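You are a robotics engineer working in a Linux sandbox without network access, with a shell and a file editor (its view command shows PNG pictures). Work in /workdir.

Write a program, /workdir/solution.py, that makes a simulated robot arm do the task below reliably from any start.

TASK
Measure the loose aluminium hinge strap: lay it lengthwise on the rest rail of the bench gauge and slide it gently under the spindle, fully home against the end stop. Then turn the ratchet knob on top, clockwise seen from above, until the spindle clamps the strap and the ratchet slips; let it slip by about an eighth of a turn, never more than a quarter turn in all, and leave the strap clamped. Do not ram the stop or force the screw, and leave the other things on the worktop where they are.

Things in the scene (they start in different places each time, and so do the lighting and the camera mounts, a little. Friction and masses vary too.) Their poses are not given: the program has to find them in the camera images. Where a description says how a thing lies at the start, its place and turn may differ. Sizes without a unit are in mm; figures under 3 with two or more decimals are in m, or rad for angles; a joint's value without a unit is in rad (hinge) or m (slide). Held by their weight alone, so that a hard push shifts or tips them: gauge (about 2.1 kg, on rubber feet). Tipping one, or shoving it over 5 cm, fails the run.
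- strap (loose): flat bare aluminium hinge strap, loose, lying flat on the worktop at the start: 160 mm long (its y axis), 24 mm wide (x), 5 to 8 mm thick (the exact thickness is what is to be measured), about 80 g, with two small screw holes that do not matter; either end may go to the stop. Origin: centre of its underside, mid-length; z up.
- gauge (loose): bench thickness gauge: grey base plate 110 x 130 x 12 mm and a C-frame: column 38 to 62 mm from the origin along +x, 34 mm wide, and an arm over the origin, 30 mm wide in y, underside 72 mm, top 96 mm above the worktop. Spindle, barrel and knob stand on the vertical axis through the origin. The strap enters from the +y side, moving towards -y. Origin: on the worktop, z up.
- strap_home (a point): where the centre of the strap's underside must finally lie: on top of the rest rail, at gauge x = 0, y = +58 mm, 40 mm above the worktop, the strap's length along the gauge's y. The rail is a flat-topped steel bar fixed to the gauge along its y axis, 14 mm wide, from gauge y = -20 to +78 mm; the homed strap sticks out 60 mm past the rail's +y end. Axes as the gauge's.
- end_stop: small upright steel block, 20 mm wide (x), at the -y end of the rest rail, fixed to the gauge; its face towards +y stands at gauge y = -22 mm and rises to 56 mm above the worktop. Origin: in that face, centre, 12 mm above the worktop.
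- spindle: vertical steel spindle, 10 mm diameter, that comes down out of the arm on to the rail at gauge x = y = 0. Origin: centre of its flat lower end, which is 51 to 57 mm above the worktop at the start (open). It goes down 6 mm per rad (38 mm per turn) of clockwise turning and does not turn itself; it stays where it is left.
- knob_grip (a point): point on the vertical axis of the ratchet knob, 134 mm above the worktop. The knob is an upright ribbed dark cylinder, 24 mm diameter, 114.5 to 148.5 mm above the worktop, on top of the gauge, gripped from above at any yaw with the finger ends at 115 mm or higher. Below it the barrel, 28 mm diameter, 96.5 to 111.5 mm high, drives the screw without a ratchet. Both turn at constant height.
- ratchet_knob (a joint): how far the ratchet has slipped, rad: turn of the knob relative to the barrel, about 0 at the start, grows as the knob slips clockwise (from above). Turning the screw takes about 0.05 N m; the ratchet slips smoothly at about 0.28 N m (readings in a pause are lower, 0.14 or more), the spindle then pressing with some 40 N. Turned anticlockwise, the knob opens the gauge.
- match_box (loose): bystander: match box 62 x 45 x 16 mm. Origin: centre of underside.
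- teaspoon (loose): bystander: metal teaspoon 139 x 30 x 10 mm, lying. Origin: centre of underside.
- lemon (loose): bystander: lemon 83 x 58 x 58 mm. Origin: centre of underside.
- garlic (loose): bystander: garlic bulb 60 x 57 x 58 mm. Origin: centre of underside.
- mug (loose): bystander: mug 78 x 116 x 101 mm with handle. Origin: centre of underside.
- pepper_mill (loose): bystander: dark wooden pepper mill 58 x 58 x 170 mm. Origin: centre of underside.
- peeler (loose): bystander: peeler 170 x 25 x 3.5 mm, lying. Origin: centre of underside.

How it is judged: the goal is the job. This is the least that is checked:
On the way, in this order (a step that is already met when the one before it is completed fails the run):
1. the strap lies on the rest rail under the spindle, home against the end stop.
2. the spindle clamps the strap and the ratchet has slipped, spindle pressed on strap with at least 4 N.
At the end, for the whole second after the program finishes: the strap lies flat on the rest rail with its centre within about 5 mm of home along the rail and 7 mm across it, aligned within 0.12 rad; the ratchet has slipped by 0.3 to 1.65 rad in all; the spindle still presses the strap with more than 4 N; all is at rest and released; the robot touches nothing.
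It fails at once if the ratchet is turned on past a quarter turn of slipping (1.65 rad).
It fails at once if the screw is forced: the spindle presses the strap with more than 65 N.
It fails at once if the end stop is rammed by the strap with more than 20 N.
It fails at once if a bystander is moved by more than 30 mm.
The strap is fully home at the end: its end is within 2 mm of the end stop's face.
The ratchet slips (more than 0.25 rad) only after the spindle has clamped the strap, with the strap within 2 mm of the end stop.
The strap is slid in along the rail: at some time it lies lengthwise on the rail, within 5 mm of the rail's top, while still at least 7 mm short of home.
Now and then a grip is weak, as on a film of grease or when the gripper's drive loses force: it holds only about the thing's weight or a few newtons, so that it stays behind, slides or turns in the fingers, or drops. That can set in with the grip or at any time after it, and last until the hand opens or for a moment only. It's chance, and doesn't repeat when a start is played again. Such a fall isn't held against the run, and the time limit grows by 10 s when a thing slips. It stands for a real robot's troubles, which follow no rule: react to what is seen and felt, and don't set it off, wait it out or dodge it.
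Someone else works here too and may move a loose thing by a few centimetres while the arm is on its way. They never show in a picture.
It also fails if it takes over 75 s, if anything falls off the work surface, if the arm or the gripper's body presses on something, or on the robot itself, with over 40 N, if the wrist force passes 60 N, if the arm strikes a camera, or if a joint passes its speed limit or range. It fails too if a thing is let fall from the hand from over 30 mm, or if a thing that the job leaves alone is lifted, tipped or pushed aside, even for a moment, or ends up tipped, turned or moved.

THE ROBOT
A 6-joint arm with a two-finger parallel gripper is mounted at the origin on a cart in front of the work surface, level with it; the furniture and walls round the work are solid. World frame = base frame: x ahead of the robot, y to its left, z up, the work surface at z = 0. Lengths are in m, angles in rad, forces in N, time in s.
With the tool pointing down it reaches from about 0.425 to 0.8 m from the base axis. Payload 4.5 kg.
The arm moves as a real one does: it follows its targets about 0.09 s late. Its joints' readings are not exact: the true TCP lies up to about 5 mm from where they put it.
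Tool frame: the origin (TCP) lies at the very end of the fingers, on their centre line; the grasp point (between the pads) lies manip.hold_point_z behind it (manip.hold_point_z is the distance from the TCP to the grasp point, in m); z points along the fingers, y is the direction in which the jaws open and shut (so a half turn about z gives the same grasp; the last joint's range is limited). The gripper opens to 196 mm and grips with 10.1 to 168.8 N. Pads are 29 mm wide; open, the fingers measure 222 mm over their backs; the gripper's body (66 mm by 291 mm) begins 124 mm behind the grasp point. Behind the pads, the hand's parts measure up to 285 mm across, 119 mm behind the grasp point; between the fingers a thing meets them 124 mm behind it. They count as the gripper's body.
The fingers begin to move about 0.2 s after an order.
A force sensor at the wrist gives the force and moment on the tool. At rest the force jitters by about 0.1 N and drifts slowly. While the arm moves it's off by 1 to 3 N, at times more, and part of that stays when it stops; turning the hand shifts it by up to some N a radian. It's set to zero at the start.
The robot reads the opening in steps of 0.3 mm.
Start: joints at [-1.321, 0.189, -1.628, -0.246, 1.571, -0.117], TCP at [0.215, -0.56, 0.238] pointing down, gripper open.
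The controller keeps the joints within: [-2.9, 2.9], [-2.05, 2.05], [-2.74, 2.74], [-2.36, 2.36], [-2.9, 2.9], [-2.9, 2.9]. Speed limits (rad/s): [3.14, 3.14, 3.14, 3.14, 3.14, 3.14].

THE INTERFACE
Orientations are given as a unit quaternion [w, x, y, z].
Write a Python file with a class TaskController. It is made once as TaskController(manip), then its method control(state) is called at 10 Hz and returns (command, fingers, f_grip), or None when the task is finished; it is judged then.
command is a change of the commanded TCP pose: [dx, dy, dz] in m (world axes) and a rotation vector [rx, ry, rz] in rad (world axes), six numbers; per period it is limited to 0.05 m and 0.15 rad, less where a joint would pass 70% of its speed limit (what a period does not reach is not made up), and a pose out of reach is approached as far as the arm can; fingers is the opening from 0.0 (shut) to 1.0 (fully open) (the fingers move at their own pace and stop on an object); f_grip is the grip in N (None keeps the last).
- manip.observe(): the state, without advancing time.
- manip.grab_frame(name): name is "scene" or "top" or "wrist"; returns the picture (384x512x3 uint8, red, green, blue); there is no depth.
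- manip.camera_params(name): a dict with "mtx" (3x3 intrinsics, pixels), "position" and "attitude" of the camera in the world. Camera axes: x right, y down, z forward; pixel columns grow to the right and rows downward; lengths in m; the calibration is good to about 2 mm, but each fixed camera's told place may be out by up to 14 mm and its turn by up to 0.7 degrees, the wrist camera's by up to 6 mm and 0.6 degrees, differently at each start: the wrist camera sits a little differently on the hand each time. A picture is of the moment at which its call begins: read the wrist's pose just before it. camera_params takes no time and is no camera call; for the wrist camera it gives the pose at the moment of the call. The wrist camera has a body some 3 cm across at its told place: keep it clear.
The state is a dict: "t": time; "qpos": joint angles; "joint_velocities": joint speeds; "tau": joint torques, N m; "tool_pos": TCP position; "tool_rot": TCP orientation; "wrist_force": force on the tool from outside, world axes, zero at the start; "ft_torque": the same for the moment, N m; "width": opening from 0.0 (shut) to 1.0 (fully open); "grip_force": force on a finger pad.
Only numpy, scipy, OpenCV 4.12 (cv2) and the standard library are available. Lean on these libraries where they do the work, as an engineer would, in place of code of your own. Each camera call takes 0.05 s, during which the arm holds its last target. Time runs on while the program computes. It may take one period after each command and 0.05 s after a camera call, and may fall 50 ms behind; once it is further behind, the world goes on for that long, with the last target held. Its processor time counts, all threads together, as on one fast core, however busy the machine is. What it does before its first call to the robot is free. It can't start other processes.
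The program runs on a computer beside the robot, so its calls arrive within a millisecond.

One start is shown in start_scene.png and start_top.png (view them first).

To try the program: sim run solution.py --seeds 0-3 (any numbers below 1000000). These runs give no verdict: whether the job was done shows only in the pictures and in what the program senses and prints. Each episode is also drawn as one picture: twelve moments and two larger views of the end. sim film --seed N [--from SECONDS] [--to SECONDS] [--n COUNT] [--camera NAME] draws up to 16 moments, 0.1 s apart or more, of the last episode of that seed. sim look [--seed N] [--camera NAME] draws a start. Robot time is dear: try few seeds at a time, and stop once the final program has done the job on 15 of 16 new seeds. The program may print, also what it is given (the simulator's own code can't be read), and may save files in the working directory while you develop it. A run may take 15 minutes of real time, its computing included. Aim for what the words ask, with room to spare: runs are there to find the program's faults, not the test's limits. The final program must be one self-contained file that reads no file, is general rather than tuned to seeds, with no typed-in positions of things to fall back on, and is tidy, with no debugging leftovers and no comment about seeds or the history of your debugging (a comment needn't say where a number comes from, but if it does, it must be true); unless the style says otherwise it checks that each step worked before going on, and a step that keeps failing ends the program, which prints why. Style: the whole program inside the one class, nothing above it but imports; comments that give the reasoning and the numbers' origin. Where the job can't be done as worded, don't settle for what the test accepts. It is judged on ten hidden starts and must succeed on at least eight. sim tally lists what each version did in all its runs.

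View /workdir/start_scene.png

View /workdir/start_top.png

```bash
cd /workdir; ls -la; sim --help; sim run --help; sim look --help; sim film --help; nproc; python3 -V
```

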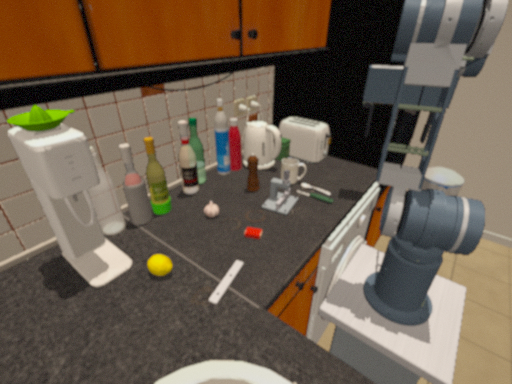

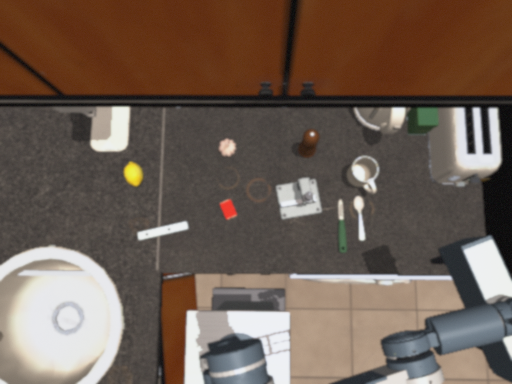

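```text
total 600
drwxr-xr-x  3 agent agent   4096 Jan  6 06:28 .
drwxr-xr-x 23 root  root    4096 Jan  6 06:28 ..
drwxr-xr-x  2 agent agent   4096 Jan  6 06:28 pics
-rw-r--r--  1 agent agent 335260 Jan  1  1970 start_scene.png
-rw-r--r--  1 agent agent 262576 Jan  1  1970 start_top.png
usage: sim [-h] {run,look,film,tally} ...

positional arguments:
  {run,look,film,tally}

options:
  -h, --help            show this help message and exit
usage: sim run [-h] [--seeds SEEDS] [--film] program

positional arguments:
  program

options:
  -h, --help     show this help message and exit
  --seeds SEEDS
  --film
usage: sim look [-h] [--seed SEED] [--camera CAMERA]

options:
  -h, --help       show this help message and exit
  --seed SEED
  --camera CAMERA
usage: sim film [-h] [--seed SEED] [--from START] [--to STOP] [--n N]
                [--camera CAMERA]

options:
  -h, --help       show this help message and exit
  --seed SEED
  --from START
  --to STOP
  --n N
  --camera CAMERA
4
Python 3.13.15
```

```bash
cd /workdir; for s in 1 2 3 4; do sim look --seed $s --camera top; done; sim look --seed 1 --camera wrist; sim look --seed 1; ls pics; python3 -c "import cv2,scipy,numpy;print(cv2.__version__,scipy.__version__,numpy.__version__)"; pip list 2>/dev/null
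```

```text
picture: /workdir/pics/look_1.png
picture: /workdir/pics/look_2.png
picture: /workdir/pics/look_3.png
picture: /workdir/pics/look_4.png
picture: /workdir/pics/look_5.png
picture: /workdir/pics/look_6.png
look_1.png
look_2.png
look_3.png
look_4.png
look_5.png
look_6.png
4.12.0 1.16.1 2.3.5
```

```bash
cd /workdir; python3 -c "
import cv2,numpy as np
ims=[cv2.imread(f'pics/look_{i}.png') for i in range(1,7)]
print([i.shape for i in ims])
ims=[cv2.resize(i,(768,576)) for i in ims]
cv2.imwrite('m.png',np.vstack([np.hstack(ims[0:2]),np.hstack(ims[2:4]),np.hstack(ims[4:6])]))"
```

View /workdir/m.png

```text
[(384, 512, 3), (384, 512, 3), (384, 512, 3), (384, 512, 3), (384, 512, 3), (384, 512, 3)]
```

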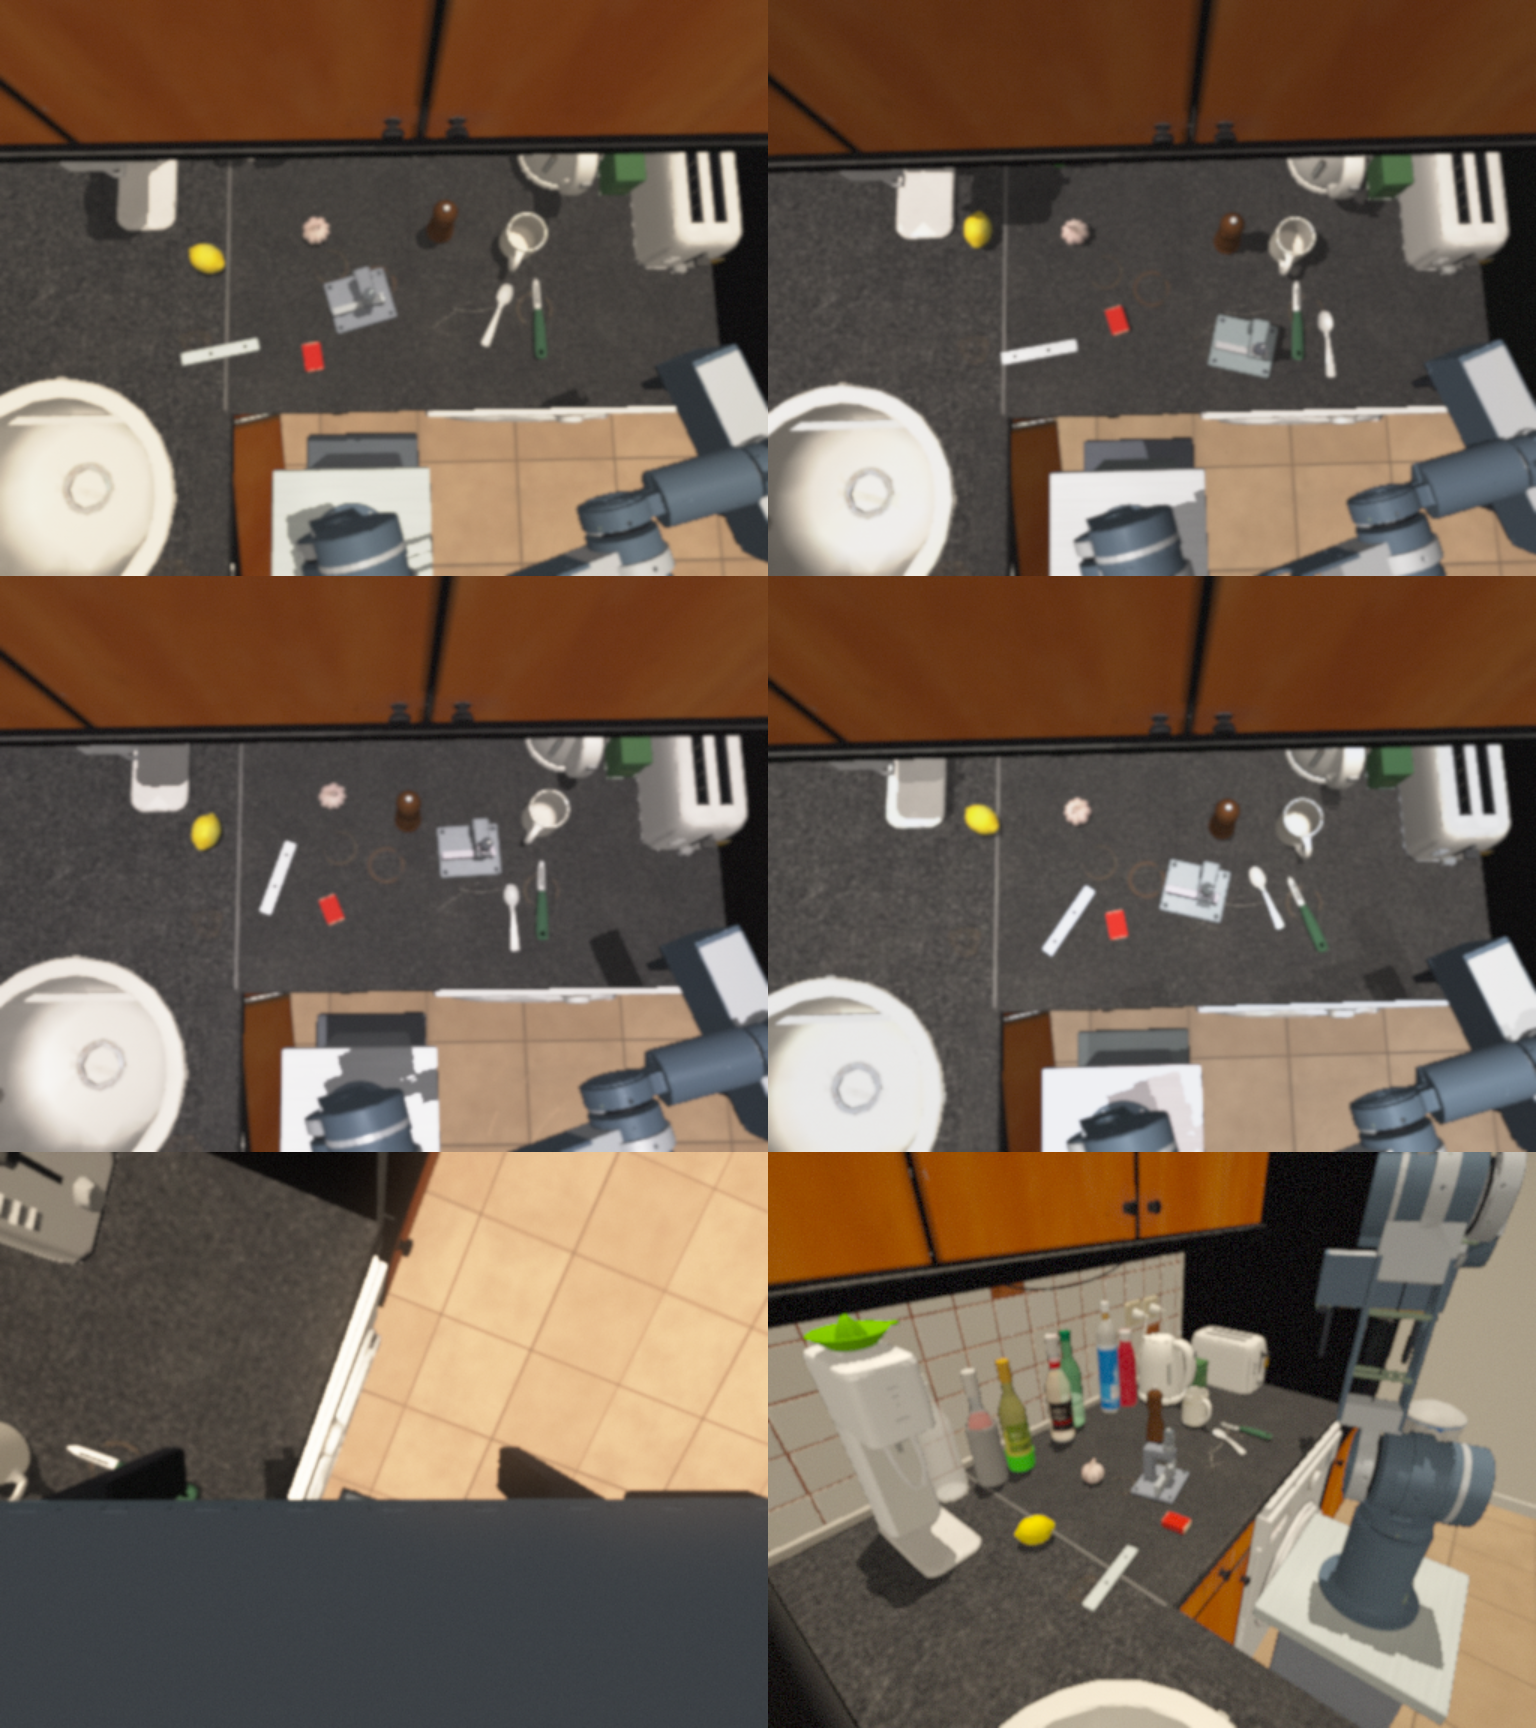

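```bash
cd /workdir; mkdir -p d; cat > probe.py <<'E'
import numpy as np, cv2
from scipy.spatial.transform import Rotation as R
class TaskController:
    def __init__(s,m):
        s.m=m; np.set_printoptions(precision=4,suppress=True)
        print(m.hold_point_z,[a for a in dir(m) if not a.startswith('_')])
        st=m.observe(); print(st)
        Rt=R.from_quat(st['tool_rot'],scalar_first=True); print(Rt.as_matrix())
        for n in ['scene','top','wrist']:
            c=m.camera_params(n); print(n,c)
            Rc=R.from_quat(c['attitude'],scalar_first=True); print(Rc.as_matrix())
        print(Rt.inv().apply(c['position']-st['tool_pos']), (Rt.inv()*Rc).as_matrix())
    def control(s,st):
        return None
E
sim run probe.py --seeds 1
```

```text
seed 1: ran (1.3 s)
  peaks (forces smoothed over 0.04 s; joint_speed as a share of its limit): {'wrist_N': 0.03, 'joint_speed': 0.0}
  printed:
    0.0115 ['Unreachable', 'camera_params', 'grab_frame', 'hold_point_z', 'observe']
    {'t': 0.0, 'qpos': array([-1.321 ,  0.1893, -1.6288, -0.2456,  1.5708, -0.117 ]), 'joint_velocities': array([-0.    ,  0.0001, -0.0005, -0.0006,  0.0008,  0.0008]), 'tau': array([  0.0314, -37.3837,  29.2925,  -8.2429,   0.0408,   0.0292]), 'tool_pos': array([ 0.2151, -0.5597,  0.2377]), 'tool_rot': array([-0.0005,  0.8242, -0.5663, -0.0006]), 'wrist_force': array([0., 0., 0.]), 'ft_torque': array([0.0064, 0.0043, 0.0024]), 'grip_force': 0.0, 'width': 0.9995572519083968}
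    [[ 0.3586 -0.9335 -0.0004]
     [-0.9335 -0.3586  0.0016]
     [-0.0016 -0.0002 -1.    ]]
    scene {'mtx': array([[276.7111,   0.    , 254.6343],
           [  0.    , 276.7111, 191.0494],
           [  0.    ,   0.    ,   1.    ]]), 'position': array([0.0007, 0.6511, 0.6336]), 'attitude': array([ 0.1637, -0.2834,  0.824 , -0.4625])}
    [[-0.7858 -0.3155  0.5319]
     [-0.6184  0.4115 -0.6695]
     [-0.0077 -0.855  -0.5185]]
    top {'mtx': array([[443.2564,   0.    , 256.9215],
           [  0.    , 443.2564, 188.6641],
           [  0.    ,   0.    ,   1.    ]]), 'position': array([ 0.3042, -0.0578,  1.3892]), 'attitude': array([ 0.0546, -0.6983,  0.7116, -0.0545])}
    [[-0.0188 -0.9879  0.1538]
     [-0.9998  0.0188 -0.0014]
     [-0.0015 -0.1538 -0.9881]]
    wrist {'mtx': array([[266.5102,   0.    , 250.085 ],
           [  0.    , 266.5102, 185.809 ],
           [  0.    ,   0.    ,   1.    ]]), 'position': array([ 0.2234, -0.6288,  0.4834]), 'attitude': array([-0.0172, -0.1823,  0.9786,  0.0943])}
    [[-0.9329 -0.3536 -0.068 ]
     [-0.3601  0.9157  0.1783]
     [-0.0008  0.1908 -0.9816]]
    [ 0.0671  0.017  -0.2458] [[ 0.0016 -0.9819 -0.1892]
     [ 1.      0.0017 -0.0003]
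     [ 0.0006 -0.1892  0.9819]]
1 run
```

```bash
cd /workdir; for s in $(seq 5 24); do sim look --seed $s --camera top; done >/dev/null; python3 -c "
import cv2,numpy as np
ims=[cv2.imread(f'pics/look_{i}.png')[90:290,70:420] for i in range(7,27)]
ims=[cv2.resize(i,None,fx=1.3,fy=1.3) for i in ims]
cv2.imwrite('m.png',np.vstack([np.hstack(ims[i:i+4]) for i in range(0,20,4)]))"
```

View /workdir/m.png

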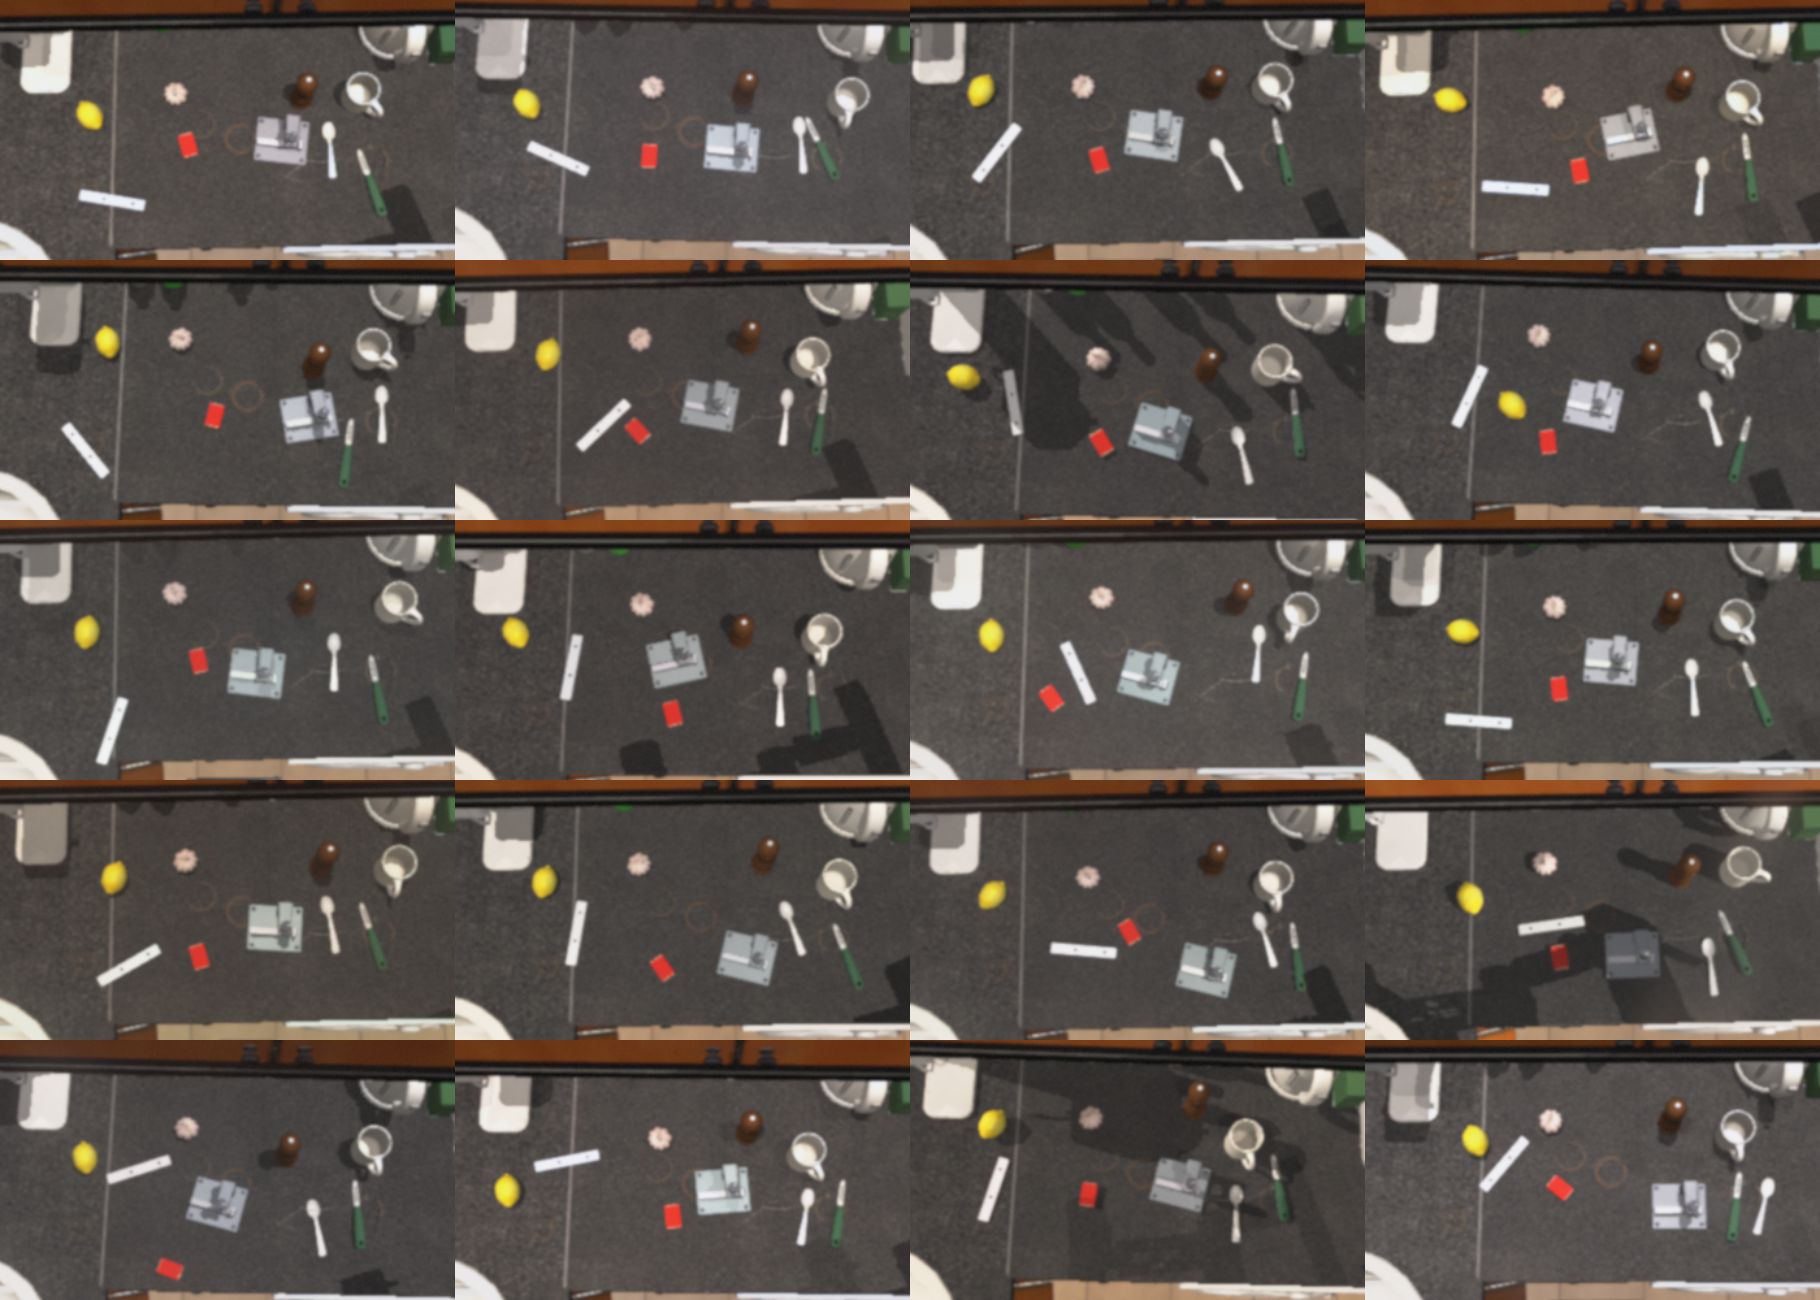

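```bash
cd /workdir; cat > probe.py <<'E'
import numpy as np, cv2, pickle
from scipy.spatial.transform import Rotation as R
class TaskController:
    def __init__(s,m):
        s.m=m; np.set_printoptions(precision=4,suppress=True,linewidth=200)
        s.st=m.observe(); s.p=s.st['tool_pos'].copy(); s.R=R.from_quat(s.st['tool_rot'],scalar_first=True)
        s.f=0.3; s.g=s.run(); s.pics=[]; s.log=[]
    def snap(s,n):
        c=s.m.camera_params(n); st=s.m.observe(); s.pics.append((n,c,st,s.m.grab_frame(n)))
    def move(s,p,yaw,v=0.25):
        R1=R.from_euler('z',yaw)*R.from_euler('x',np.pi); dp=np.array(p)-s.p; dr=(R1*s.R.inv()).as_rotvec()
        n=int(np.ceil(max(np.linalg.norm(dp)/v,np.linalg.norm(dr)/0.8,0.4)*10))
        u=np.linspace(0,1,n+1); u=u*u*(3-2*u)
        for k in np.diff(u): yield np.r_[dp*k,dr*k]
        s.p=np.array(p); s.R=R1
        for k in range(5): yield np.zeros(6)
        print(s.st['t'],s.st['tool_pos']-s.p,(R.from_quat(s.st['tool_rot'],scalar_first=True)*R1.inv()).as_rotvec(),s.st['qpos'],s.st['wrist_force'],s.st['ft_torque'])
    def run(s):
        s.snap('top'); s.snap('scene')
        yield from s.move([0.42,-0.25,0.24],-np.pi/2)
        yield from s.move([0.47,0.06,0.20],-np.pi/2); s.snap('wrist'); s.snap('scene'); s.snap('top')
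        yield from s.move([0.47,0.10,0.10],-np.pi/2); s.snap('wrist')
        yield from s.move([0.47,0.10,0.18],-np.pi/2)
        yield from s.move([0.47,0.0,0.18],0); s.snap('wrist'); s.snap('scene')
        yield from s.move([0.47,-0.04,0.18],1.5); s.snap('wrist')
        yield from s.move([0.383,0.287,0.18],0)
        yield from s.move([0.383,0.31,0.10],-1.4); s.snap('wrist')
        yield from s.move([0.383,0.287,0.03],-1.4); s.snap('wrist');s.snap('scene')
        yield from s.move([0.383,0.287,0.10],-1.4)
        yield from s.move([0.38,0.10,0.10],-1.4)
        pickle.dump((s.pics,s.log),open('d/p1.pkl','wb'))
    def control(s,st):
        s.st=st; s.log.append(st)
        c=next(s.g,None)
        return None if c is None else (c,s.f,None)
E
sim run probe.py --seeds 1; python3 -c "
import cv2,numpy as np,pickle
P,L=pickle.load(open('d/p1.pkl','rb'))
ims=[cv2.resize(p[3][...,::-1],None,fx=1.3,fy=1.3,interpolation=cv2.INTER_CUBIC) for p in P]
cv2.imwrite('m.png',np.vstack([np.hstack(ims[i:i+3]) for i in range(0,12,3)]))"
```

View /workdir/m.png

```text
seed 1: ran (20.3 s)
  peaks (forces smoothed over 0.04 s; joint_speed as a share of its limit): {'wrist_N': 3.92, 'joint_speed': 0.57}
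  printed:
    2.1 [ 0.     -0.0005  0.0009] [-0.0018 -0.     -0.0002] [-0.6806 -0.1111 -1.9352 -0.2545  1.5694  0.8904] [-0.1149  0.0212  0.1712] [ 0.0004  0.0018 -0.0061]
    3.9 [ 0.0001 -0.0006  0.0008] [-0.002   0.0002 -0.0001] [-0.0213 -0.116  -2.0745 -0.3876  1.5688  1.5496] [ 0.1469  0.4413 -0.2984] [-0.0091  0.0045  0.0013]
    5.05 [ 0.0003 -0.0004  0.0009] [-0.0013 -0.0001 -0.0002] [ 0.0633  0.0818 -2.2698 -0.7808  1.5695  1.6343] [-0.1626  0.1033  0.2138] [-0.0193  0.0078 -0.0061]
    6.0 [-0.0001 -0.0004  0.0003] [-0.0015  0.0011  0.    ] [ 0.0635 -0.0708 -2.1066 -0.4639  1.5694  1.6343] [-0.6733 -0.1442  0.1677] [-0.0096 -0.001  -0.0034]
    8.5 [ 0.0001 -0.0004  0.0008] [-0.0004 -0.0017  0.    ] [-0.1504 -0.1023 -2.1349 -0.4635  1.5707 -0.1504] [0.4426 0.6895 0.3217] [-0.0102  0.0003  0.0129]
    11.0 [ 0.0001 -0.0004  0.0008] [ 0.0017 -0.0003  0.    ] [-0.2359 -0.0967 -2.1287 -0.4612  1.5725 -1.736 ] [ 0.059   0.8381 -0.0826] [-0.0004  0.0067  0.0056]
    13.45 [ 0.0001 -0.0005  0.0007] [-0.0001 -0.0013 -0.0001] [ 0.4957 -0.0784 -2.1137 -0.4657  1.57    0.4958] [0.2802 0.1727 0.2233] [-0.021  -0.0103  0.0031]
    15.75 [ 0.0002 -0.0004  0.0009] [-0.0016 -0.0003 -0.    ] [ 0.5378  0.1116 -2.2348 -0.775   1.5692  1.9379] [-0.0079  0.1323 -0.2499] [-0.0129 -0.0084  0.0082]
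    16.7 [ 0.0001 -0.0003  0.0009] [-0.0016 -0.0003  0.0001] [ 0.4965  0.2833 -2.374  -1.0861  1.5692  1.8965] [-0.1895  0.0895  0.1145] [-0.0231  0.0046 -0.0098]
    17.7 [-0.0001 -0.0006  0.0004] [-0.0021  0.0005 -0.    ] [ 0.4962  0.0772 -2.2761 -0.781   1.5692  1.8962] [ 0.2839  0.3926 -0.3272] [-0.0051 -0.0106  0.0004]
    19.0 [ 0.0002 -0.0004  0.0009] [-0.0018 -0.0004  0.0001] [ 0.0784 -0.1669 -2.5011 -0.7637  1.569   1.4783] [ 0.3238 -0.0179 -0.1126] [-0.0174  0.0002  0.0032]
seed 1 drawn, picture: /workdir/pics/film_2_1.png
1 run
```

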